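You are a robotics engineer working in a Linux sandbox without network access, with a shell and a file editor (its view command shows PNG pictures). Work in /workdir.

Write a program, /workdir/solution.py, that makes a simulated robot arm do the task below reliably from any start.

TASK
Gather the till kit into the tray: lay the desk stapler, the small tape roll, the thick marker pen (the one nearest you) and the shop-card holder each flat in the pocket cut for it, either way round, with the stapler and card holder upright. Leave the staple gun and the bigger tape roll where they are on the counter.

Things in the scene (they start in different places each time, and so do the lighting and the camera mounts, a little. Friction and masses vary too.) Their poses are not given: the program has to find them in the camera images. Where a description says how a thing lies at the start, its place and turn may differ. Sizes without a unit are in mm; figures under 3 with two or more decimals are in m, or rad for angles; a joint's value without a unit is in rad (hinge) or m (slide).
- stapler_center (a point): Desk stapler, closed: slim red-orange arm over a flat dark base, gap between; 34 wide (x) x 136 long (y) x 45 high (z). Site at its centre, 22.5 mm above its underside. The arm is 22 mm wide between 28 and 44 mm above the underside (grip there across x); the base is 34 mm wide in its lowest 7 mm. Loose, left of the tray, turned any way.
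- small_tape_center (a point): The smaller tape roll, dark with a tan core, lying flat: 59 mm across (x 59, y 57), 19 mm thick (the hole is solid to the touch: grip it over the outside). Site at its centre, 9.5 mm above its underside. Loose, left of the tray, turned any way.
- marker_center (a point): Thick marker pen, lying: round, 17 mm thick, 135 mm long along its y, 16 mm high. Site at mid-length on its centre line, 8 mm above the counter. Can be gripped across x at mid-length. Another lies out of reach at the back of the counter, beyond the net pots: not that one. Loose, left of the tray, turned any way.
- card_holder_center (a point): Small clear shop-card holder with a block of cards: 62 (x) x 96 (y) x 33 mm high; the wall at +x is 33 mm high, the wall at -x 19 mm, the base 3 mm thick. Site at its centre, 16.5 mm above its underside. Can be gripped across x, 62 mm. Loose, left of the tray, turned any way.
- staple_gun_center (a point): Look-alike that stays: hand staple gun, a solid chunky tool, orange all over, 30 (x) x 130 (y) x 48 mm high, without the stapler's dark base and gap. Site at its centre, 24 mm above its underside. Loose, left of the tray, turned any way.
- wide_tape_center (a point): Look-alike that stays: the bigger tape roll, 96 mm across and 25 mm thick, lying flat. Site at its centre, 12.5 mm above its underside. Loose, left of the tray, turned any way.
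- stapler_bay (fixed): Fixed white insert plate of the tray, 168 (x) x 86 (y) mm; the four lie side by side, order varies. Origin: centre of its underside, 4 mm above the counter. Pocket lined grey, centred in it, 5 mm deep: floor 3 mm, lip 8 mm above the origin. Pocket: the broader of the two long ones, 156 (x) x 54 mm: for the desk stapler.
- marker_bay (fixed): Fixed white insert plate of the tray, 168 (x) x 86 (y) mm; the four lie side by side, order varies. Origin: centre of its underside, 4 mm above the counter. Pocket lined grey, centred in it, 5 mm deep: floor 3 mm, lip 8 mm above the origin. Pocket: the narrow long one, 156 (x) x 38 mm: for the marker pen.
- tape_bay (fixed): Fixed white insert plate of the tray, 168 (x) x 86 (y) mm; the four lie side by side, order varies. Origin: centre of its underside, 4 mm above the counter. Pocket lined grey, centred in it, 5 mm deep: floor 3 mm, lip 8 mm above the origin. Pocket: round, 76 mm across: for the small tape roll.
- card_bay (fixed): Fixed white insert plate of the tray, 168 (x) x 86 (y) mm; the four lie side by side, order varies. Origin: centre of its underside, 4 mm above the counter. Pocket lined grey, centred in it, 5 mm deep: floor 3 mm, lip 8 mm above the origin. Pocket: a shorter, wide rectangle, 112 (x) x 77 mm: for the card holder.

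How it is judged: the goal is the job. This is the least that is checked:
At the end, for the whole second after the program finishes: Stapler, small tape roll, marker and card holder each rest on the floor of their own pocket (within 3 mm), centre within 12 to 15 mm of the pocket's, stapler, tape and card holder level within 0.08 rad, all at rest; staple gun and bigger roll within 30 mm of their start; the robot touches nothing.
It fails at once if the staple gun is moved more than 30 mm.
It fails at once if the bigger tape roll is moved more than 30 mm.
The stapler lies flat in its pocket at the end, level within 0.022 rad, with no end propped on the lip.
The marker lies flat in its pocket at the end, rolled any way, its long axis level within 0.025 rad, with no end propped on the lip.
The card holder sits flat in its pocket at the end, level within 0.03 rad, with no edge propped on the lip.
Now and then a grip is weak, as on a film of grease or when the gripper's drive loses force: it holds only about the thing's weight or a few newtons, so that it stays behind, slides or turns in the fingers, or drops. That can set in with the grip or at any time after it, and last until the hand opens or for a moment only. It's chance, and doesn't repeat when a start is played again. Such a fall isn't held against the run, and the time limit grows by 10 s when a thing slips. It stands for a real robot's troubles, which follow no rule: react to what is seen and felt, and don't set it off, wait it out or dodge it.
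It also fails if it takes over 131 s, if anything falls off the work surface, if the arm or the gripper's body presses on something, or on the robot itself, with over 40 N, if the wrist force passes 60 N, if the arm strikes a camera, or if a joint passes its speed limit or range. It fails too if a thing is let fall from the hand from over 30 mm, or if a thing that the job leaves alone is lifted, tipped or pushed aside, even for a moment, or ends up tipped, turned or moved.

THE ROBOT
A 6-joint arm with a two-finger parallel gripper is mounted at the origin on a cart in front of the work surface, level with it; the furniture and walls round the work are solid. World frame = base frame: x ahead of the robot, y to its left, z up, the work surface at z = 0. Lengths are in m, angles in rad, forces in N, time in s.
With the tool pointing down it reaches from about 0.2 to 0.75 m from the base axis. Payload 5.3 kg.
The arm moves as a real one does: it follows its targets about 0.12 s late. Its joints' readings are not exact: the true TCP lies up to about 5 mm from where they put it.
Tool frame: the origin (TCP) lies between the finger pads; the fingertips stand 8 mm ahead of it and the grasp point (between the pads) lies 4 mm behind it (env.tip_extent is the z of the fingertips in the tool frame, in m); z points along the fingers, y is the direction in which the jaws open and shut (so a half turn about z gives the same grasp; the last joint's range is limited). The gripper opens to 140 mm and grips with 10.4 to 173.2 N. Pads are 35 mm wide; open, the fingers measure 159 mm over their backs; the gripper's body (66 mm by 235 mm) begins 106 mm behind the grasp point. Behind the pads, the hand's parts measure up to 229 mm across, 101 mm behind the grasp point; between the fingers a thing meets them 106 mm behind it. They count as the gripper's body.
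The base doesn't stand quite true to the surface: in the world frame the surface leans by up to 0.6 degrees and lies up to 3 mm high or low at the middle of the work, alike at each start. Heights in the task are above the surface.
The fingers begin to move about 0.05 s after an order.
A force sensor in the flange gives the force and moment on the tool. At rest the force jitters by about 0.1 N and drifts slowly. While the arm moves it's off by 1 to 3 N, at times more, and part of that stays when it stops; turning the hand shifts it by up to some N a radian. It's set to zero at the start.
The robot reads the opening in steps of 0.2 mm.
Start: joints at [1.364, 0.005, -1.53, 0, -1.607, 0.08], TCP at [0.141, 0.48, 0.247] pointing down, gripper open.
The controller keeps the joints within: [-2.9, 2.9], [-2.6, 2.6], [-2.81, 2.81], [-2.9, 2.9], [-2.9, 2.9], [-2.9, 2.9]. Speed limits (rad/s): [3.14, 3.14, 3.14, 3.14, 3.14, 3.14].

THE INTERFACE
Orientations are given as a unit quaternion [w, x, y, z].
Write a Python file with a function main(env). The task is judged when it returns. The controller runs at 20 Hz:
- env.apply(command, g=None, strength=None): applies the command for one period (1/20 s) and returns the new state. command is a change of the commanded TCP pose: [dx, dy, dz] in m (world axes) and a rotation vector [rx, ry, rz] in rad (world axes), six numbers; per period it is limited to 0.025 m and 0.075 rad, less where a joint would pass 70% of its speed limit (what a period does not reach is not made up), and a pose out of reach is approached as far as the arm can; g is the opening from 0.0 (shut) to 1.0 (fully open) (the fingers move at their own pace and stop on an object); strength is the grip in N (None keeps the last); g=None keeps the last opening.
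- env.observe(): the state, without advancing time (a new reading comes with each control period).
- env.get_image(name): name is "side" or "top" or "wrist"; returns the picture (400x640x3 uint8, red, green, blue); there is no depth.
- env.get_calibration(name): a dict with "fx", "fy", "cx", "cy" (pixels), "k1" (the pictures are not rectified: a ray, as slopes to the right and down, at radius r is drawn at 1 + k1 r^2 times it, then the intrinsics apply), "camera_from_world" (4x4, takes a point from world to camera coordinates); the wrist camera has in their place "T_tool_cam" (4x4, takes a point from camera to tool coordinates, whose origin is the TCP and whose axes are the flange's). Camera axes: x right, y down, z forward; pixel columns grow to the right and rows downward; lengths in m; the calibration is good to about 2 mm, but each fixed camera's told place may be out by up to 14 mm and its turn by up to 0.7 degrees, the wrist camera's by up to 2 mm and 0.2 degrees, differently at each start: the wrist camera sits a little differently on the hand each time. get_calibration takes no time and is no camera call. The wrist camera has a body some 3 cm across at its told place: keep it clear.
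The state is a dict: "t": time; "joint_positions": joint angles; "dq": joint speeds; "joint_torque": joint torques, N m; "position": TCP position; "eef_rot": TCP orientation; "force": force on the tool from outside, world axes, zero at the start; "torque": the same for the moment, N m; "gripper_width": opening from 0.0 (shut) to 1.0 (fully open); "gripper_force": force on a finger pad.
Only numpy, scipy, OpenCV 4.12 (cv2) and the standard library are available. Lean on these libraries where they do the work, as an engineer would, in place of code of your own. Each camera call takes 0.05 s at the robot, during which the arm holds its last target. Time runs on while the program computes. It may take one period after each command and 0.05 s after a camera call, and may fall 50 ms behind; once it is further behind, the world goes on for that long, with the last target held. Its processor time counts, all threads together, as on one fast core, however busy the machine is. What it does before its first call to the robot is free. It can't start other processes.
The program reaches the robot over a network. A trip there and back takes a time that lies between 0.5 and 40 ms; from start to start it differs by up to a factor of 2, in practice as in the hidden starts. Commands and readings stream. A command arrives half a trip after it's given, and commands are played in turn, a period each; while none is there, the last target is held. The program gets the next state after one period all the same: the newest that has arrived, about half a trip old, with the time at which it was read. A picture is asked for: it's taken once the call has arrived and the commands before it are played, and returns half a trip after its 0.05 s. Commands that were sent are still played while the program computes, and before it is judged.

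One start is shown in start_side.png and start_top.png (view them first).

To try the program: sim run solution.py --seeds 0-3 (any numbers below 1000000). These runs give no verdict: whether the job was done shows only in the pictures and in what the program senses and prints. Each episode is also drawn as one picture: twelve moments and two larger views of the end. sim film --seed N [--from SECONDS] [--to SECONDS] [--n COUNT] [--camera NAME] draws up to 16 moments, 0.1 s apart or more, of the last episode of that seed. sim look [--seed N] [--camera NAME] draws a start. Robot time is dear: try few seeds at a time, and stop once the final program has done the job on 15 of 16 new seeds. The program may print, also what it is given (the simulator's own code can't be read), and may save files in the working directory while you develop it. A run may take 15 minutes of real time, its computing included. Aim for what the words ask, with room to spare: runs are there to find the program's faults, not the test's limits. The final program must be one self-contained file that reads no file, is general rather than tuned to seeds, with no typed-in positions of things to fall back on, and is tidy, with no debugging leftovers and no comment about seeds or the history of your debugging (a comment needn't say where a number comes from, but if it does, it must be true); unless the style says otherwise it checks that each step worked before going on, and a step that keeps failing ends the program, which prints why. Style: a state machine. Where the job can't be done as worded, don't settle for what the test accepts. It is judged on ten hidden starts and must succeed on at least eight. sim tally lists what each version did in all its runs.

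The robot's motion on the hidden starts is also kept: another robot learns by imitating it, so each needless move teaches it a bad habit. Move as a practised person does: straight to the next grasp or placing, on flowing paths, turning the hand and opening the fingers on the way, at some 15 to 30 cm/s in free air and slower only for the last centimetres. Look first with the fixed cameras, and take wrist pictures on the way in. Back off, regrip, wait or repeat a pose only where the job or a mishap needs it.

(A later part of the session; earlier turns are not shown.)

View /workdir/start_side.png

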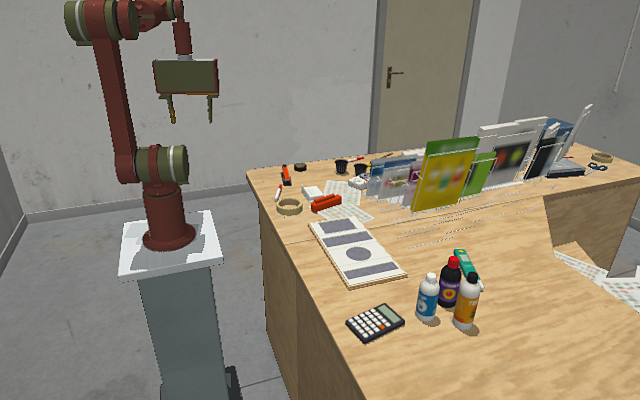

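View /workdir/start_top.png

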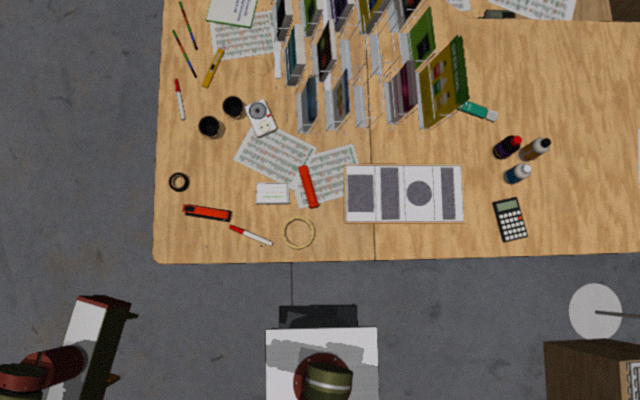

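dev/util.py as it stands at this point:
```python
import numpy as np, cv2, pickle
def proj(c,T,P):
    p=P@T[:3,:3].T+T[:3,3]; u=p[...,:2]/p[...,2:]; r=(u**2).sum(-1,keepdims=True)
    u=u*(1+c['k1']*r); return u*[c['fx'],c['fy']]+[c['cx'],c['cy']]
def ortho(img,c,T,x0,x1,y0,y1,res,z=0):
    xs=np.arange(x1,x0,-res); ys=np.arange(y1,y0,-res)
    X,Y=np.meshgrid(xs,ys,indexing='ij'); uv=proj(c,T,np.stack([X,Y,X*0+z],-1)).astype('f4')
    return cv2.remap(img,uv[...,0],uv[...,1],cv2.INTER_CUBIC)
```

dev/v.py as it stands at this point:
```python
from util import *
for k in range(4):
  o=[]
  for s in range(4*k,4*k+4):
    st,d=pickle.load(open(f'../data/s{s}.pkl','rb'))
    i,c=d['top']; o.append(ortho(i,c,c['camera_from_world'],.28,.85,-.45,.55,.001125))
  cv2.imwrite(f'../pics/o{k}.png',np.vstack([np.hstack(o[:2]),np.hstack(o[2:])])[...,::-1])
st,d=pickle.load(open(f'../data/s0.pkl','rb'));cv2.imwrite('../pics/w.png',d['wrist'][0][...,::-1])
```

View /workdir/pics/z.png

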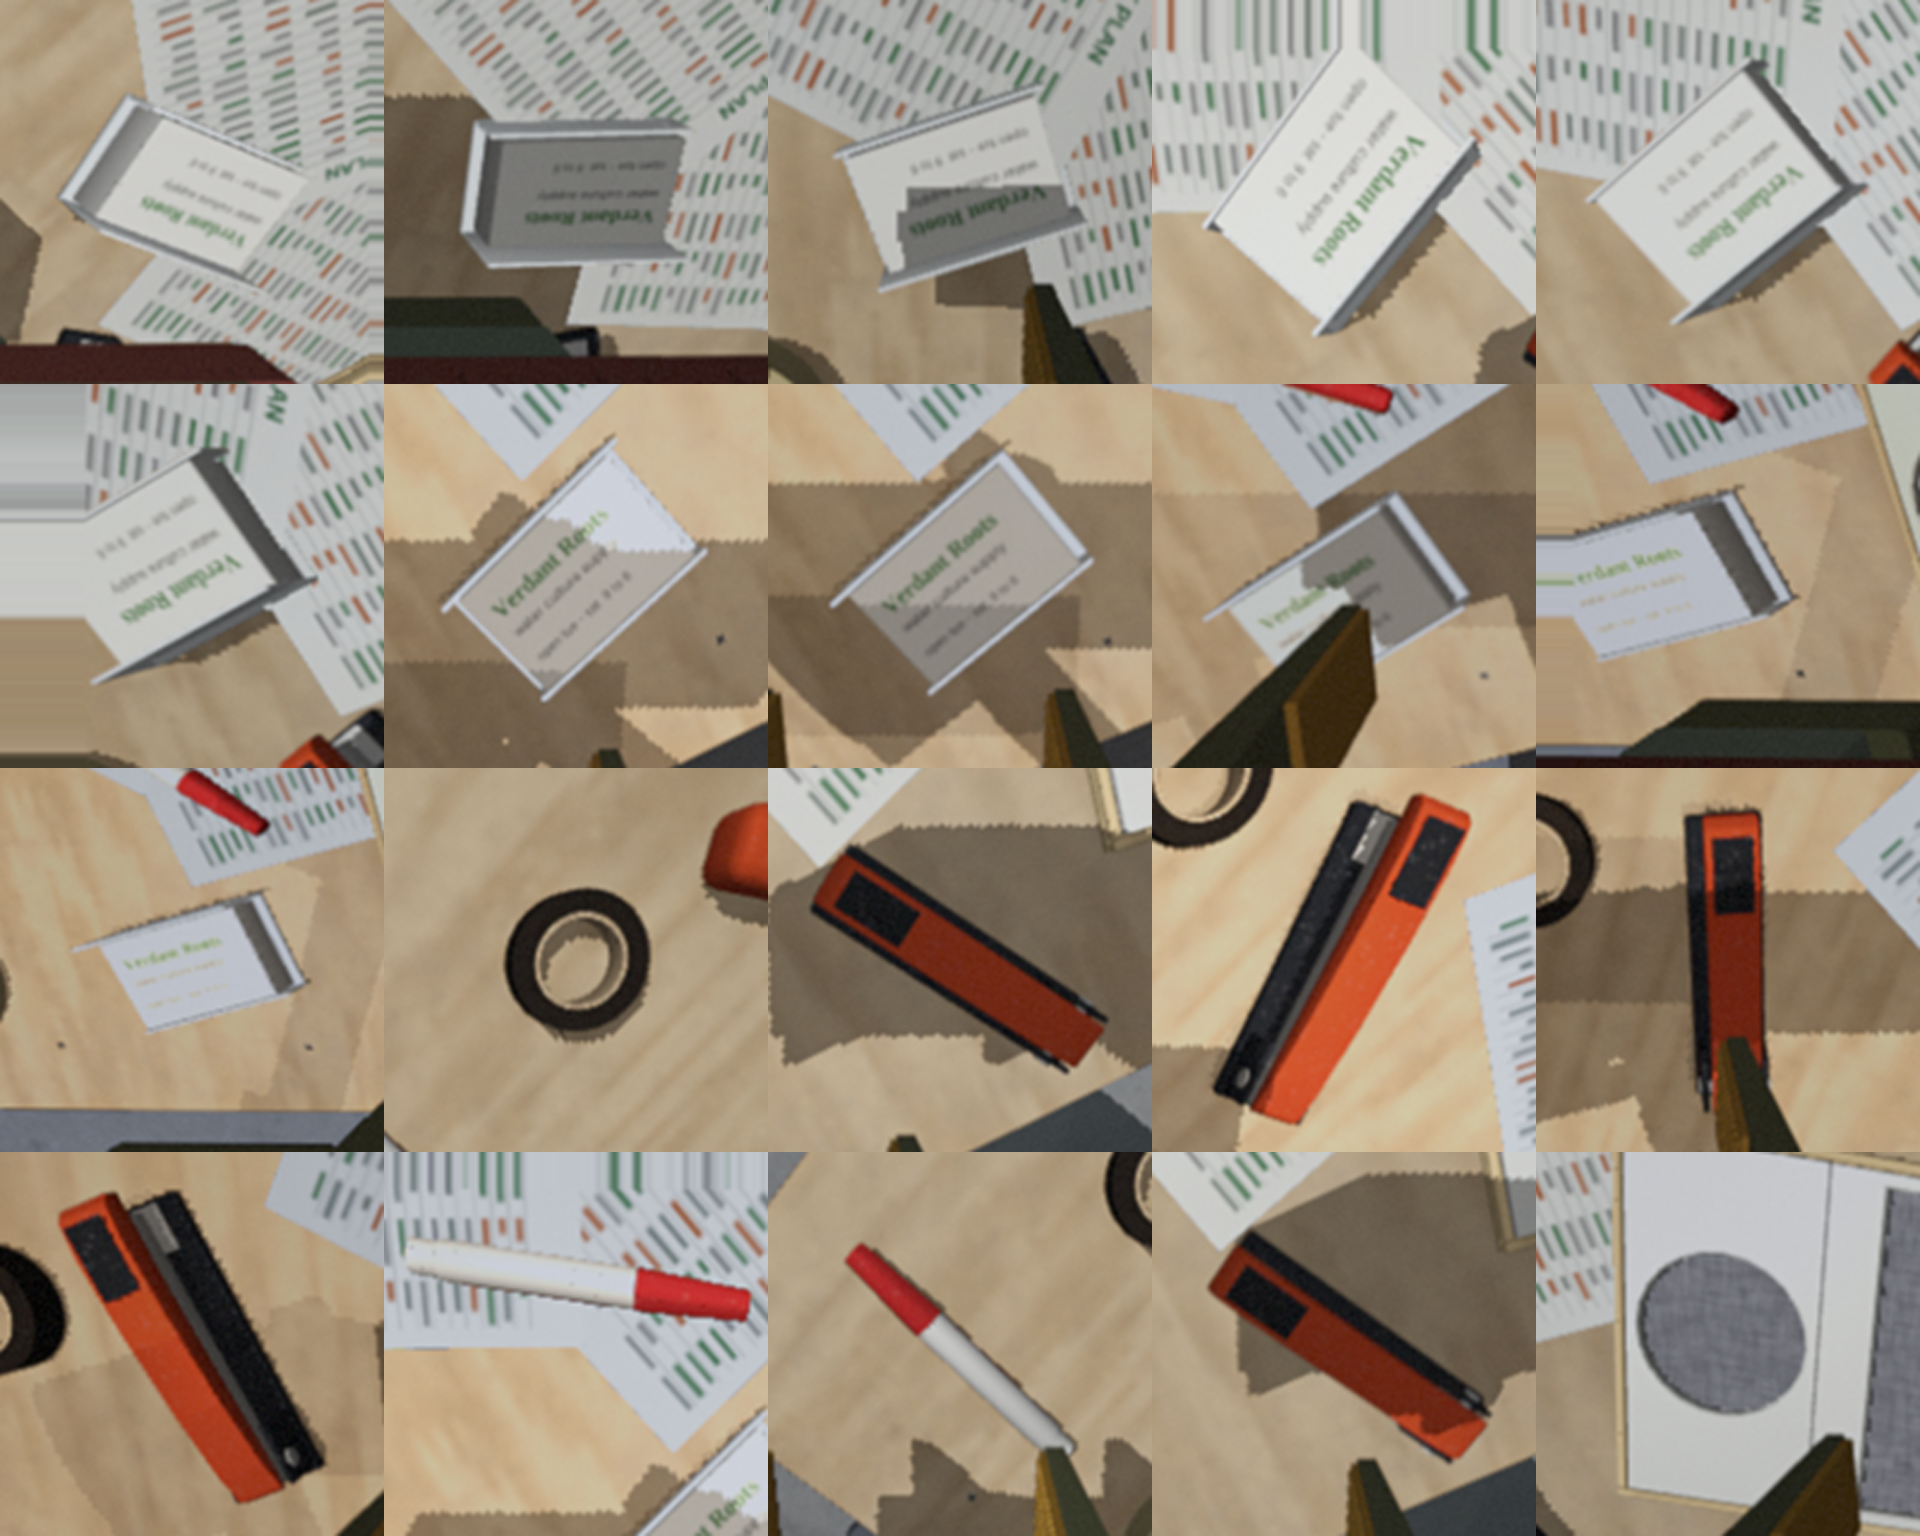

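```bash
cd /workdir/dev; cat > v4.py <<'E'
from util import *
from scipy.spatial.transform import Rotation as R
import glob
D=[pickle.load(open(f,'rb')) for f in sorted(glob.glob('../data/probe*'))]
def cam(k,i):
    log,pics,c=D[k]; s=pics[i][3]; T=np.eye(4); T[:3,:3]=R.from_quat(s['eef_rot'],scalar_first=True).as_matrix(); T[:3,3]=s['position']
    return pics[i][1],c,T@c['T_tool_cam']
def ray(k,i,uv):
    _,c,T=cam(k,i); u=(np.array(uv)-[c['cx'],c['cy']])/c['fx']; u=u/(1+c['k1']*u@u) if 0 else u/(1+c['k1']*(u@u)); d=T[:3,:3]@np.r_[u,1]; return T[:3,3],d/np.linalg.norm(d)
def tri(*obs):
    A=0;b=0
    for o in obs:
        p,d=ray(*o); M=np.eye(3)-np.outer(d,d); A=A+M;b=b+M@p
    x=np.linalg.solve(A,b); x[2]-=.0001+.0022*x[0]+.01*x[1]; return (x*1000).round(1)
L=[(0,0,565,255),(0,1,490,250),(0,2,315,185),(0,3,235,60),(0,5,135,125),(0,6,45,145),(1,3,335,150),(1,4,305,175),(1,5,220,210),(1,7,65,240),(1,8,85,215),(0,0,400,112),(0,3,372,150),(1,0,480,140),(1,1,345,190),(1,2,135,165),(1,3,272,65),(0,0,310,180),(0,4,340,175),(0,7,180,185)]
def Z(x,y):
    n=y//384*5+x//384; a,b,cx,cy=L[n]; return a,b,(cx-79.5+(x%384+.5)/2.4-.5,cy-79.5+(y%384+.5)/2.4-.5)
print('stapler pad corners')
for a,b in [((1432,818),(103,1216)),((1464,833),(65,1232)),((1390,893),(139,1290)),((1423,908),(103,1304))]: print(tri(Z(*a),Z(*b)))
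print('arm rear',tri(Z(1298,1124),Z(240,1503)),tri(Z(1262,1108),Z(278,1488)))
print('arm front',tri(Z(1470,818),Z(60,1216)),tri(Z(1423,795),Z(100,1196)))
print('base',tri(Z(1214,1088),Z(324,1466)),tri(Z(1353,803),Z(178,1192)))
print('title V',tri(Z(245,244),Z(652,218),Z(1422,140)),'s',tri(Z(140,200),Z(526,218),Z(1315,262)))
print('tall wall',tri(Z(490,266),Z(880,291),Z(1318,335)),tri(Z(685,256),Z(1084,218),Z(1478,145)))
print('low wall',tri(Z(133,97),Z(477,124),Z(835,155),Z(1206,225)),tri(Z(308,172),Z(690,132),Z(1045,87)))
for k,i,pts in [(0,1,[(360,220),(420,225),(500,240),(270,172),(560,100)]),(1,1,[(349,153),(260,165),(400,200),(380,280)])]:
    print([D[k][1][i][1][y,x].tolist() for x,y in pts])
# ortho of card and marker
im,c,T=cam(1,3); a=ortho(im,c,np.linalg.inv(T),.34,.64,-.03,.27,.0004,z=.018)
im,c,T=cam(0,3); b=ortho(im,c,np.linalg.inv(T),.36,.66,-.03,.27,.0004,z=.018)
cv2.imwrite('../pics/z.png',np.hstack([a[:750,:750],b[:750,:750]])[...,::-1])
E
python3 v4.py
```

View /workdir/pics/z.png

```text
stapler pad corners
[646.7 303.   33.2]
[640.7 300.8  56.5]
[618.2 294.1  34.1]
[614.8 292.1  57.4]
arm rear [530.9 259.3  49.4] [526.7 258.5  20. ]
arm front [646.1 302.5  54.9] [654.1 308.6  24.5]
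base [520.1 258.2 -27.8] [656.7 309.2 -28.3]
title V [571.9  62.7  23.4] s [554.2 122.4  23.4]
tall wall [529.8 134.3  33.3] [560.4  44.6  29.1]
low wall [587.9 156.4   9.8] [616.7  62.9  16.3]
[[99, 87, 73], [92, 80, 62], [102, 102, 98], [25, 15, 19], [156, 154, 151]]
[[27, 30, 32], [75, 62, 49], [127, 107, 82], [87, 71, 53]]
```

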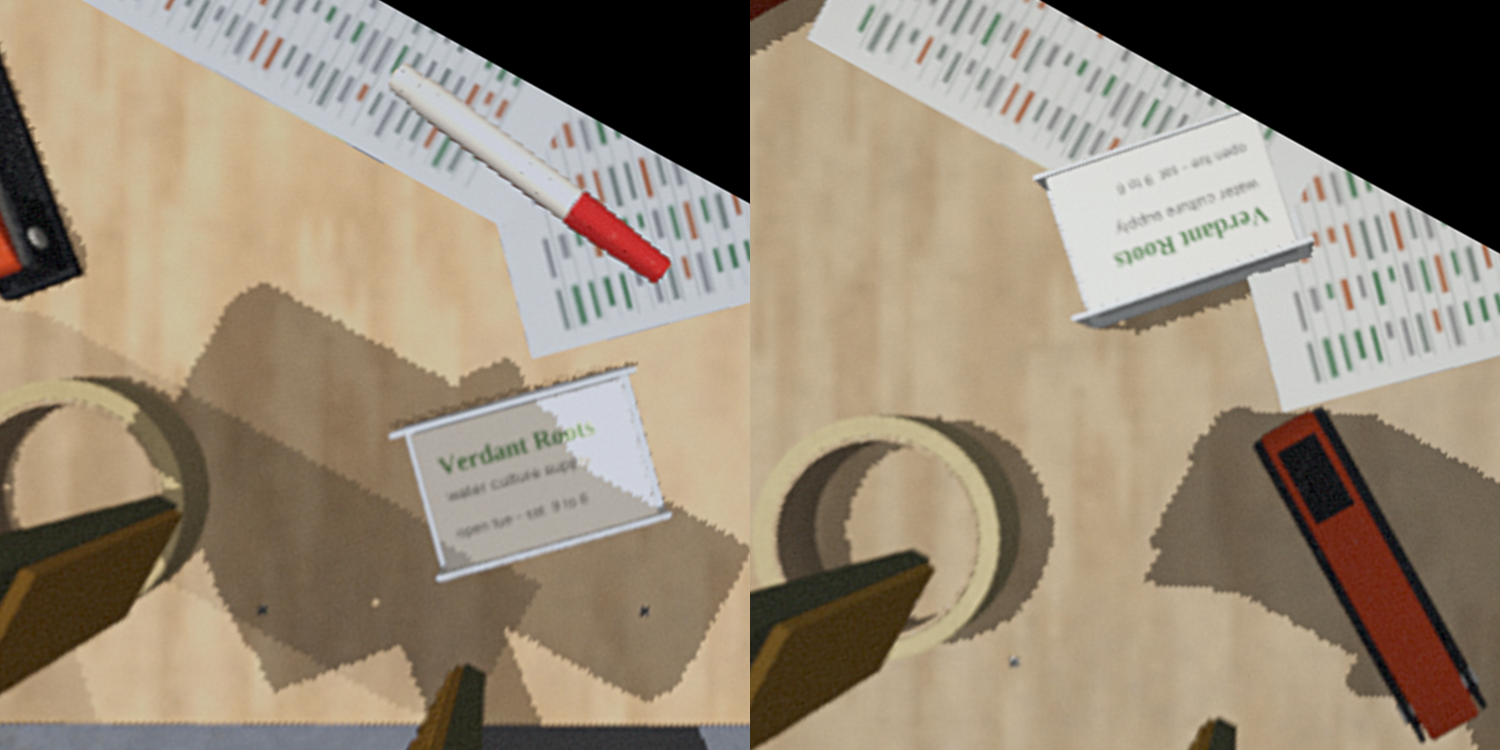

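```bash
cd /workdir/dev; cat > part1.py <<'E'
"""Gather the till kit into its tray.

The top camera finds everything roughly. Wrist pictures taken on the way in then fix each
grasp and each placing by fitting 3-D outline models. A state machine (class Job) runs the work.

Poses are 4x4 matrices in the counter frame: the world frame tilted so that the counter is z = 0.
A thing's own frame has its origin under its centre and x along its length, so that a hand
with the same yaw closes across it.
"""
import itertools
from dataclasses import dataclass, field

import cv2
import numpy as np
from scipy.optimize import linear_sum_assignment
from scipy.spatial.transform import Rotation

cv2.setNumThreads(1)

MM = 1e-3
PERIOD = 0.05
REACH = 0.75
MAX_OPENING = 140 * MM
FINGER_WIDTH, FINGER_THICKNESS, FINGER_TIP = 35 * MM, 9.5 * MM, 8 * MM
POCKET_FLOOR, POCKET_LIP = 7 * MM, 12 * MM
BAY_LENGTH, BAY_PITCH = 168 * MM, 86 * MM

# The base's fixed lean against the counter, measured by touching it with the fingertips.
COUNTER_SLOPE = (0.0022, 0.0100)
WORLD_FROM_COUNTER = np.eye(4)
WORLD_FROM_COUNTER[:3, :3] = Rotation.from_rotvec([COUNTER_SLOPE[1], -COUNTER_SLOPE[0], 0]).as_matrix()
COUNTER_FROM_WORLD = np.linalg.inv(WORLD_FROM_COUNTER)


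# ---------------------------------------------------------------- geometry

def pose(x=0.0, y=0.0, z=0.0, yaw=0.0, pitch=0.0, roll=0.0):
    matrix = np.eye(4)
    matrix[:3, :3] = Rotation.from_euler("ZYX", [yaw, pitch, roll]).as_matrix()
    matrix[:3, 3] = x, y, z
    return matrix


def yaw_of(matrix):
    return np.arctan2(matrix[1, 0], matrix[0, 0])


def moved(matrix, points):
    return points @ matrix[:3, :3].T + matrix[:3, 3]


def wrap(angle, period=2 * np.pi):
    return (angle + period / 2) % period - period / 2


def ramp(value, zero_at, one_at):
    return np.clip((value - zero_at) / (one_at - zero_at), 0, 1)


def box(xs, ys, zs):
    """Corners, in m, of a box whose extents are given in mm."""
    return np.array(list(itertools.product(xs, ys, zs)), float) * MM


def slab(length, width, *heights):
    return box((-length / 2, length / 2), (-width / 2, width / 2), heights)


def drum(diameter, *heights):
    """Points on the rims of an upright cylinder (sizes in mm)."""
    turn = np.linspace(0, 2 * np.pi, 24, endpoint=False)
    return np.array([(diameter / 2 * np.cos(a), diameter / 2 * np.sin(a), z)
                     for z in heights for a in turn]) * MM


def rod(axis_height, *sections):
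    """Points on a round body lying along x, from (x, diameter) sections in mm."""
    turn = np.linspace(0, 2 * np.pi, 12, endpoint=False)
    return np.array([(x, d / 2 * np.cos(a), axis_height + d / 2 * np.sin(a))
                     for x, d in sections for a in turn]) * MM


def hull(points):
    return cv2.convexHull(np.float32(points[:, :2]))[:, 0]


def gap(points_a, points_b):
    """Distance, seen from above, between the convex hulls of two point sets (negative: overlap)."""
    differences = (hull(points_a)[:, None] - hull(points_b)[None]).reshape(-1, 2)
    return -cv2.pointPolygonTest(hull(differences / MM), (0.0, 0.0), True) * MM


# ---------------------------------------------------------------- models

@dataclass
class Cue:
    """Something a picture shows of a thing, in one colour channel.

    rim:   the channel is higher just inside the silhouette of `points` than just outside
    edge:  the channel steps, either way, across that silhouette
    patch: the channel is high all over that silhouette
    """
    kind: str
    channel: str
    points: np.ndarray
    weight: float = 1.0


@dataclass
class Model:
    name: str
    body: np.ndarray            # points whose hull bounds the thing
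    cues: list
    template: list              # (channel, shape, weight) areas, for the search from above
    turn: float = 2 * np.pi     # the range of yaws that look different
    least_score: float = 0.3
    grip_width: float = 0.0
    grip_height: float = 0.0    # of the TCP above the thing's underside
    grip_force: float = 0.0
    pocket: np.ndarray = None   # the pocket's lip, about the bay's centre

    @property
    def height(self):
        return self.body[:, 2].max()


def contrast(channel, inner, outer, weight=1.0):
    """Template areas that ask for more of a channel in `inner` than in the band around it."""
    return [(channel, (inner, None), weight), (channel, (outer, inner), -weight)]


def area(channel, shape, weight=1.0):
    return [(channel, (shape, None), weight)]


LIP = POCKET_LIP / MM
STAPLER_ARM = np.vstack([box((-64, 66), (-12, 12), (31, 44))])
STAPLER_PAD = box((28, 59), (-8.5, 8.5), (45,))
MARKER_CAP = rod(8, (24.5, 17), (67.5, 13))
MARKER_BARREL = rod(8, (-67.5, 13), (-55, 16), (24.5, 16))
CARD_TITLE = box((-35, 28), (10, 18), (21,))
CARD_BLOCK = slab(88, 56, 21)

STAPLER = Model(
    "stapler", slab(136, 34, 0, 45),
    [Cue("rim", "red", STAPLER_ARM, 2), Cue("rim", "dark", STAPLER_PAD),
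     Cue("rim", "solid", np.vstack([slab(136, 34, 0, 7), STAPLER_ARM])),
     Cue("patch", "red", box((-55, 20), (-8, 8), (44,)), 0.5), Cue("patch", "dark", STAPLER_PAD, 0.5)],
    area("red", box((-62, 24), (-10, 10), (0,))) + area("dark", STAPLER_PAD, 0.8)
    + [("red", (slab(160, 52, 0), slab(140, 34, 0)), -1)],
    grip_width=23 * MM, grip_height=30 * MM, grip_force=45, pocket=slab(156, 54, LIP))
MARKER = Model(
    "marker", np.vstack([MARKER_CAP, MARKER_BARREL]),
    [Cue("rim", "red", MARKER_CAP, 2), Cue("edge", "light", MARKER_BARREL),
     Cue("rim", "pale", MARKER_BARREL, 0.5), Cue("patch", "pale", box((-60, 20), (-4, 4), (14,)), 0.5),
     Cue("patch", "red", box((28, 64), (-4, 4), (14,)), 0.5)],
    contrast("red", box((25, 67), (-7, 7), (0,)), box((10, 82), (-20, 20), (0,)))
    + contrast("white", box((-65, 22), (-6, 6), (0,)), box((-65, 22), (-18, 18), (0,)), 0.6),
    grip_width=16.5 * MM, grip_height=12.5 * MM, grip_force=30, pocket=slab(156, 38, LIP))
TAPE = Model(
    "small tape roll", drum(58, 0, 19),
    [Cue("rim", "dark", drum(58, 0, 19), 2), Cue("rim", "undark", drum(38, 19))],
    [("dark", (drum(57, 0), drum(40, 0)), 1), ("dark", (drum(80, 0), drum(66, 0)), -0.7)]
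    + area("dark", drum(28, 0), -0.5),
    turn=0, grip_width=58 * MM, grip_height=15 * MM, grip_force=30, pocket=drum(76, LIP))
CARD_HOLDER = Model(
    "card holder", np.vstack([box((-48, 48), (-31,), (0, 19)), box((-48, 48), (31,), (0, 33))]),
    [Cue("edge", "light", box((-48, 48), (28.5, 31), (0, 33))),
     Cue("edge", "light", box((-48, 48), (-31, -28.5), (0, 19))),
     Cue("edge", "light", CARD_BLOCK),
     Cue("rim", "pale", np.vstack([slab(96, 62, 0), CARD_BLOCK, box((-48, 48), (31,), (33,))])),
     Cue("rim", "green", CARD_TITLE), Cue("patch", "green", CARD_TITLE, 0.5),
     Cue("patch", "pale", CARD_BLOCK, 0.5), Cue("patch", "plain", box((31, 40), (-24, 24), (21,)), 0.5)],
    contrast("white", slab(86, 54, 0), slab(120, 86, 0)) + area("pale", slab(86, 54, 0), 0.5),
    grip_width=62 * MM, grip_height=16 * MM, grip_force=35, pocket=slab(112, 77, LIP))
STAPLE_GUN = Model(
    "staple gun", slab(130, 30, 0, 48),
    [Cue("rim", "red", slab(128, 28, 0, 38)), Cue("patch", "red", slab(115, 20, 38))],
    contrast("red", slab(126, 26, 0), slab(150, 54, 0)), turn=np.pi)
WIDE_TAPE = Model(
    "bigger tape roll", drum(96, 0, 25),
    [Cue("edge", "light", drum(96, 25)), Cue("edge", "light", drum(78, 25)),
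     Cue("rim", "yellow", drum(96, 0, 25))],
    [("yellow", (drum(95, 0), drum(80, 0)), 1), ("yellow", (drum(116, 0), drum(102, 0)), -0.5),
     ("yellow", (drum(72, 0), drum(58, 0)), -0.5)],
    turn=0, least_score=0.1)
KIT = (STAPLER, MARKER, TAPE, CARD_HOLDER)
BAY_OFFSETS = (np.arange(4) - 1.5) * BAY_PITCH


def tray_model(offsets=None):
    """The tray, with each kit thing's pocket at the y given in `offsets`; without them, in any order."""
    plates = slab(BAY_LENGTH / MM, 4 * BAY_PITCH / MM, 0, LIP)
    template = contrast("pale", plates, slab(210, 386, 0))
    for y in BAY_OFFSETS:
        template += area("white", slab(60, 30, 0) + (0, y, 0), -0.25)
    for y in (-168, -86, 0, 86, 168):
        template += area("white", slab(160, 8, 0) + (0, y * MM, 0), 0.2)
    cues = [Cue("rim", "shade", model.pocket + (0, offsets[model.name], 0)) for model in KIT] if offsets else []
    return Model("tray", slab(180, 356, 0, 14), cues, template, turn=np.pi, least_score=0.25)


# ---------------------------------------------------------------- vision

class Picture:
    """A camera image with its place in the counter frame, split into colour channels."""

    def __init__(self, image, calibration, camera_pose):
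        self.image = image
        self.focal = np.array([calibration["fx"], calibration["fy"]])
        self.centre = np.array([calibration["cx"], calibration["cy"]])
        self.k1 = calibration["k1"]
        self.camera_pose = camera_pose
        self.camera_from_counter = np.linalg.inv(camera_pose)
        self.rgb = cv2.split(cv2.GaussianBlur(np.float32(image), (3, 3), 0.7))
        self.hidden = np.zeros(image.shape[:2], np.uint8)
        self.channels = {}

    def project(self, points):
        local = moved(self.camera_from_counter, points)
        slope = local[..., :2] / np.maximum(local[..., 2:], 0.01)
        radius2 = np.minimum((slope ** 2).sum(-1, keepdims=True), 2.5)
        return slope * (1 + self.k1 * radius2) * self.focal + self.centre

    def pixel_size(self, point):
        return moved(self.camera_from_counter, point)[2] / self.focal[0]

    def hide(self, points, margin=2):
        """Ignore the part of the picture that a convex body covers. Call before reading channels."""
        outline = np.int32(np.round(hull(self.project(points))))
        cv2.fillConvexPoly(self.hidden, outline, 1)
        cv2.polylines(self.hidden, [outline], True, 1, 2 * margin)

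    def channel(self, name):
        if name not in self.channels:
            values = np.float32(self._compute(name))
            values[self.hidden > 0] = np.nan
            self.channels[name] = values
        return self.channels[name]

    def _compute(self, name):
        r, g, b = self.rgb
        total = r + g + b + 30
        if name == "red":
            return ramp((r - g) / total, 0.13, 0.33)
        if name == "dark":
            return ramp(np.maximum(r, b), 90, 40) * (1 - self.channel("red"))
        if name == "undark":
            return 1 - self.channel("dark")
        if name == "solid":
            return np.maximum(self.channel("red"), self.channel("dark"))
        if name == "pale":
            return ramp(b / (r + 3), 0.66, 0.88) * ramp(total, 120, 180)
        if name == "green":
            return ramp(cv2.blur((2 * g - r - b) / total, (5, 5)), 0.02, 0.09) * (g > 0.97 * r)
        if name == "yellow":
            return (g - 0.6 * r - 0.4 * b) / total * 15 * (1 - self.channel("red"))
        if name == "light":
            return 2.5 * np.log(total)
        if name == "shade":
            return -1.5 * np.log(total)
        if name == "plain":
            return ramp(cv2.morphologyEx(np.log(total), cv2.MORPH_GRADIENT, np.ones((5, 5))), 0.2, 0.05)
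        if name == "white":
            level = np.percentile(b[::4, ::4][self.channel("pale")[::4, ::4] > 0.8], 98)
            return ramp(b, 0.6 * level, level)
        raise KeyError(name)

    def sample(self, name, u, v):
        return cv2.remap(self.channel(name), u, v, cv2.INTER_LINEAR,
                         borderMode=cv2.BORDER_CONSTANT, borderValue=np.nan)


def cue_samples(picture, cue, placed):
    """Points of a cue in the thing's frame and, along a silhouette, its outward normals in the picture."""
    pixels = picture.project(moved(placed, cue.points))
    order = cv2.convexHull(np.float32(pixels), returnPoints=False)[:, 0]
    loop = np.append(order, order[0])
    corners, steps = cue.points[loop], np.diff(pixels[loop], axis=0)
    lengths = np.linalg.norm(steps, axis=1) + 1e-9
    # Short sides get more than their share of points: they alone fix a long thing lengthwise.
    along = np.append(0, np.cumsum(np.minimum(lengths, 0.25 * lengths.sum())))
    count = 16 if cue.kind == "patch" else 36
    at = (np.arange(count) + 0.5) / count * along[-1]
    points = np.stack([np.interp(at, along, corners[:, i]) for i in range(3)], axis=1)
    if cue.kind == "patch":
        middle = cue.points.mean(0)
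        return middle + (points - middle) * np.resize([0.85, 0.4], count)[:, None], None
    tangents = (steps / lengths[:, None])[np.searchsorted(along, at) - 1]
    return points, np.stack([tangents[:, 1], -tangents[:, 0]], axis=1)


def score_shifts(picture, model, placed, axes, shifts):
    """How well the model matches for each small shift of its pose, and the share of it in view."""
    nudges = [placed @ pose(**{axis: MM}) for axis in axes]
    shifts = np.float32(shifts)
    scores, seen = np.zeros(len(shifts)), np.zeros(len(shifts))
    for cue in model.cues:
        points, normals = cue_samples(picture, cue, placed)
        pixels = picture.project(moved(placed, points))
        slopes = np.float32([(picture.project(moved(nudge, points)) - pixels) / MM for nudge in nudges])
        u, v = (np.float32(pixels[:, i]) + shifts @ slopes[..., i] for i in range(2))
        if normals is None:
            match = picture.sample(cue.channel, u, v)
            hidden = np.isnan(match)
            match = np.fmax(match, 0)
        else:
            du, dv = np.float32(1.2 * normals.T)
            step = picture.sample(cue.channel, u - du, v - dv) - picture.sample(cue.channel, u + du, v + dv)
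            hidden = np.isnan(step)
            step = np.fmax(np.abs(step) if cue.kind == "edge" else step, 0)
            match = 1.4 * step / (step + 0.5)
        scores += cue.weight * match.mean(1)
        seen += cue.weight * (1 - hidden.mean(1))
    total = sum(cue.weight for cue in model.cues)
    return scores / np.maximum(seen, 0.4 * total), seen / total


def fit(picture, model, guess, **spans):
    """Best pose within +-spans (x, y, z, yaw, pitch, in the thing's frame) of a guess, and its score."""
    if model.turn == 0:
        spans.pop("yaw", None)
    axes = list(spans)
    pixel = picture.pixel_size(guess[:3, 3])
    arm = np.abs(model.body[:, :2]).max()
    per_pixel = {"x": pixel, "y": pixel, "z": 2.5 * pixel, "yaw": pixel / arm, "pitch": 2.5 * pixel / arm}
    steps = np.array([2 * per_pixel[axis] for axis in axes])
    counts = np.ceil(np.array(list(spans.values())) / steps)
    best = guess
    for _ in range(4):
        grid = np.stack(np.meshgrid(*[np.arange(-n, n + 1) for n in counts]), -1).reshape(-1, len(axes))
        scores, _ = score_shifts(picture, model, best, axes, grid * steps)
        top = np.argmax(scores)
        best = best @ pose(**dict(zip(axes, grid[top] * steps)))
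        steps, counts = steps / 2, np.full(len(axes), 2)
    return best, scores[top]


class PlanView:
    """A picture redrawn from straight above, for finding things wherever they lie."""
    CELL = 3 * MM

    def __init__(self, picture, low, high):
        self.picture, self.low = picture, np.array(low)
        self.xy = np.stack(np.meshgrid(*[np.arange(a, b, self.CELL) for a, b in zip(low, high)]), -1)
        self.allowed = np.linalg.norm(self.xy, axis=-1) < REACH

    def layer(self, channel, height):
        pixels = np.float32(self.picture.project(np.dstack([self.xy, np.full(self.xy.shape[:2], height)])))
        return np.nan_to_num(self.picture.sample(channel, pixels[..., 0], pixels[..., 1]))

    def exclude(self, points):
        mask = np.zeros(self.allowed.shape, np.uint8)
        cv2.fillConvexPoly(mask, np.int32(np.round((hull(points) - self.low) / self.CELL)), 1)
        self.allowed &= mask == 0

    def kernels(self, template):
        """A template drawn as one square kernel per channel."""
        half = int(max(np.linalg.norm(shape[:, :2], axis=1).max() for _, (shape, _), _ in template) / self.CELL) + 2
        kernels = {}
        for channel, shapes, weight in template:
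            mask = np.zeros((4 * (2 * half + 1),) * 2, np.float32)
            for shape, value in zip(shapes, (1, 0)):
                if shape is not None:
                    cv2.fillConvexPoly(mask, np.int32(np.round(4 * (hull(shape) / self.CELL + half) + 1.5)), value)
            mask = cv2.resize(mask, None, fx=0.25, fy=0.25, interpolation=cv2.INTER_AREA)
            kernels[channel] = kernels.get(channel, 0) + weight * mask / mask.sum()
        return kernels, half

    def candidates(self, model, count, yaw_step):
        """The best few (match, pose) pairs for a model's template."""
        kernels, half = self.kernels(model.template)
        layers = {channel: self.layer(channel, 0.8 * model.height) for channel in kernels}
        yaws = np.arange(0, max(model.turn, yaw_step), yaw_step)
        matches = []
        for yaw in yaws:
            turn = cv2.getRotationMatrix2D((half, half), -np.degrees(yaw), 1)
            matches.append(sum(cv2.filter2D(layers[channel], -1, cv2.warpAffine(kernel, turn, kernel.shape))
                               for channel, kernel in kernels.items()))
        matches = np.array(matches)
        peak = np.where(self.allowed, matches.max(0), -np.inf)
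        found = []
        for _ in range(count):
            cell = np.unravel_index(np.argmax(peak), peak.shape)
            found.append((peak[cell], pose(*self.xy[cell], yaw=yaws[matches[:, cell[0], cell[1]].argmax()])))
            peak[np.linalg.norm(self.xy - self.xy[cell], axis=-1) < 30 * MM] = -np.inf
        return found

    def find(self, model):
        """The model's best pose in the view and its score."""
        results = []
        for match, guess in self.candidates(model, 2, np.radians(10)):
            for flip in (0, np.pi) if model is CARD_HOLDER else (0,):
                placed, score = fit(self.picture, model, guess @ pose(yaw=flip), x=8 * MM, y=8 * MM, yaw=0.12)
                results.append((match + score, placed, score))
        return max(results, key=lambda result: result[0])[1:]


def find_tray(picture, view):
    """The tray's pose, its model with the pockets in their order, their offsets, and the fit's score."""
    _, placed = view.candidates(tray_model(), 1, np.radians(4))[0]
    placed = pose(*placed[:2, 3], yaw=wrap(yaw_of(placed), np.pi))
    matches = np.zeros((len(KIT), len(BAY_OFFSETS)))
    for (i, model), (j, y) in itertools.product(enumerate(KIT), enumerate(BAY_OFFSETS)):
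        pocket = Model("pocket", model.pocket, [Cue("rim", "shade", model.pocket)], [])
        matches[i, j] = fit(picture, pocket, placed @ pose(y=y), x=5 * MM, y=5 * MM)[1]
    offsets = {model.name: BAY_OFFSETS[j] for model, j in zip(KIT, linear_sum_assignment(-matches)[1])}
    tray = tray_model(offsets)
    placed, score = fit(picture, tray, placed, x=8 * MM, y=8 * MM, yaw=0.06)
    return placed, tray, offsets, score
E
cat > t1.py <<'E'
import sys,time,pickle,glob
from part1 import *
def draw(img,pic,model,T,s=1,off=(0,0),col=(0,255,255)):
    for c in model.cues:
        if c.kind=='patch': continue
        h=(hull(pic.project(moved(T,c.points)))-off+.5)*s-.5
        cv2.polylines(img,[np.int32(h*16)],True,col,1,cv2.LINE_AA,4)
def survey(d):
    im,c=d['top']; pic=Picture(im,c,COUNTER_FROM_WORLD@np.linalg.inv(c['camera_from_world']))
    v=PlanView(pic,(.25,-.6),(.8,.6))
    T,tray,offs,sc=find_tray(pic,v); res={'tray':(tray,T,sc)}
    v=PlanView(pic,(.25,T[1,3]+.15),(.8,.6))
    v.exclude(moved(T,tray.body))
    for m in (STAPLER,STAPLE_GUN,MARKER,TAPE,CARD_HOLDER,WIDE_TAPE):
        P,sc=v.find(m); res[m.name]=(m,P,sc); v.exclude(moved(P,m.body))
    return pic,res
if __name__=='__main__':
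    o=[]
    for s in range(int(sys.argv[1]),int(sys.argv[2])):
        st,d=pickle.load(open(f'../data/s{s}.pkl','rb')); t=time.process_time()
        pic,res=survey(d); print(s,round(time.process_time()-t,2),' '.join(f'{k[:8]} {v[2]:.2f} ({v[1][0,3]:.2f},{v[1][1,3]:.2f})' for k,v in res.items()))
        cx,cy=pic.project(np.array([.53,.03,0])).astype(int); off=(cx-175,cy-65)
        img=cv2.resize(pic.image[off[1]:off[1]+130,off[0]:off[0]+350],None,fx=2.7,fy=2.7,interpolation=cv2.INTER_CUBIC)
        for m,T,sc in res.values(): draw(img,pic,m,T,2.7,off,(0,0,255) if m is STAPLE_GUN else (0,255,255))
        o.append(img)
    for k in range(0,len(o),8): cv2.imwrite(f'../pics/t{k//8}.png',np.vstack([np.hstack(o[i:i+2]) for i in range(k,k+8,2)])[...,::-1])
E
python3 t1.py 0 16
```

View /workdir/pics/t0.png

View /workdir/pics/t1.png

```text
0 1.0 tray 0.83 (0.53,-0.24) stapler 0.75 (0.41,0.25) staple g 0.93 (0.56,0.20) marker 0.88 (0.59,0.36) small ta 0.76 (0.58,0.06) card hol 0.68 (0.44,0.41) bigger t 0.49 (0.42,0.06)
1 0.96 tray 0.82 (0.48,-0.25) stapler 0.68 (0.57,0.03) staple g 0.95 (0.41,0.14) marker 0.77 (0.58,0.18) small ta 0.87 (0.40,0.39) card hol 0.71 (0.39,0.24) bigger t 0.60 (0.59,0.43)
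2 0.95 tray 0.83 (0.51,-0.24) stapler 0.71 (0.44,0.03) staple g 0.88 (0.67,0.30) marker 0.84 (0.46,0.39) small ta 0.84 (0.57,0.37) card hol 0.58 (0.59,0.11) bigger t 0.61 (0.46,0.21)
3 0.97 tray 0.80 (0.49,-0.26) stapler 0.73 (0.56,0.38) staple g 0.94 (0.40,0.20) marker 0.88 (0.44,0.09) small ta 0.81 (0.59,0.13) card hol 0.60 (0.39,0.37) bigger t 0.56 (0.58,0.02)
4 0.94 tray 0.68 (0.54,-0.23) stapler 0.73 (0.45,0.32) staple g 0.85 (0.55,0.39) marker 0.79 (0.58,0.18) small ta 0.78 (0.47,0.14) card hol 0.50 (0.53,0.24) bigger t 0.44 (0.41,0.05)
5 0.97 tray 0.67 (0.54,-0.24) stapler 0.71 (0.50,0.06) staple g 0.88 (0.42,0.40) marker 0.85 (0.65,0.30) small ta 0.81 (0.41,0.27) card hol 0.52 (0.43,0.18) bigger t 0.55 (0.59,0.21)
6 1.01 tray 0.59 (0.53,-0.25) stapler 0.73 (0.58,0.20) staple g 0.84 (0.44,0.39) marker 0.83 (0.56,0.35) small ta 0.79 (0.64,0.32) card hol 0.50 (0.43,0.25) bigger t 0.47 (0.40,0.04)
7 1.03 tray 0.75 (0.54,-0.30) stapler 0.75 (0.44,0.20) staple g 0.89 (0.58,0.09) marker 0.78 (0.49,0.01) small ta 0.88 (0.42,0.31) card hol 0.56 (0.58,0.22) bigger t 0.60 (0.56,0.40)
8 1.01 tray 0.65 (0.51,-0.25) stapler 0.75 (0.59,0.28) staple g 0.91 (0.40,0.40) marker 0.73 (0.57,0.05) small ta 0.82 (0.61,0.38) card hol 0.54 (0.45,0.05) bigger t 0.57 (0.44,0.23)
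9 0.96 tray 0.70 (0.57,-0.25) stapler 0.74 (0.48,0.24) staple g 0.91 (0.45,0.38) marker 0.87 (0.65,0.35) small ta 0.82 (0.54,0.04) card hol 0.60 (0.55,0.15) bigger t 0.55 (0.44,0.08)
10 0.9 tray 0.83 (0.53,-0.25) stapler 0.70 (0.45,0.39) staple g 0.92 (0.43,0.06) marker 0.87 (0.43,0.23) small ta 0.70 (0.57,0.32) card hol 0.52 (0.54,0.09) bigger t 0.33 (0.64,0.04)
11 0.92 tray 0.79 (0.47,-0.19) stapler 0.71 (0.54,0.10) staple g 0.94 (0.41,0.23) marker 0.87 (0.60,0.26) small ta 0.86 (0.37,0.29) card hol 0.66 (0.55,0.42) bigger t 0.56 (0.43,0.10)
12 0.96 tray 0.80 (0.50,-0.22) stapler 0.74 (0.59,0.34) staple g 0.93 (0.42,0.09) marker 0.78 (0.56,0.10) small ta 0.82 (0.56,0.22) card hol 0.59 (0.45,0.26) bigger t 0.59 (0.45,0.38)
13 0.94 tray 0.79 (0.53,-0.25) stapler 0.78 (0.46,0.33) staple g 0.84 (0.66,0.26) marker 0.87 (0.42,0.21) small ta 0.78 (0.45,0.06) card hol 0.64 (0.54,0.15) bigger t 0.52 (0.57,0.30)
14 0.85 tray 0.85 (0.52,-0.11) stapler 0.74 (0.56,0.19) staple g 0.91 (0.56,0.37) marker 0.88 (0.42,0.15) small ta 0.86 (0.46,0.22) card hol 0.62 (0.41,0.31) bigger t 0.50 (0.63,0.29)
15 0.91 tray 0.66 (0.54,-0.22) stapler 0.63 (0.62,0.26) staple g 0.91 (0.41,0.27) marker 0.80 (0.55,0.13) small ta 0.61 (0.47,0.16) card hol 0.52 (0.57,0.41) bigger t 0.60 (0.44,0.43)
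```

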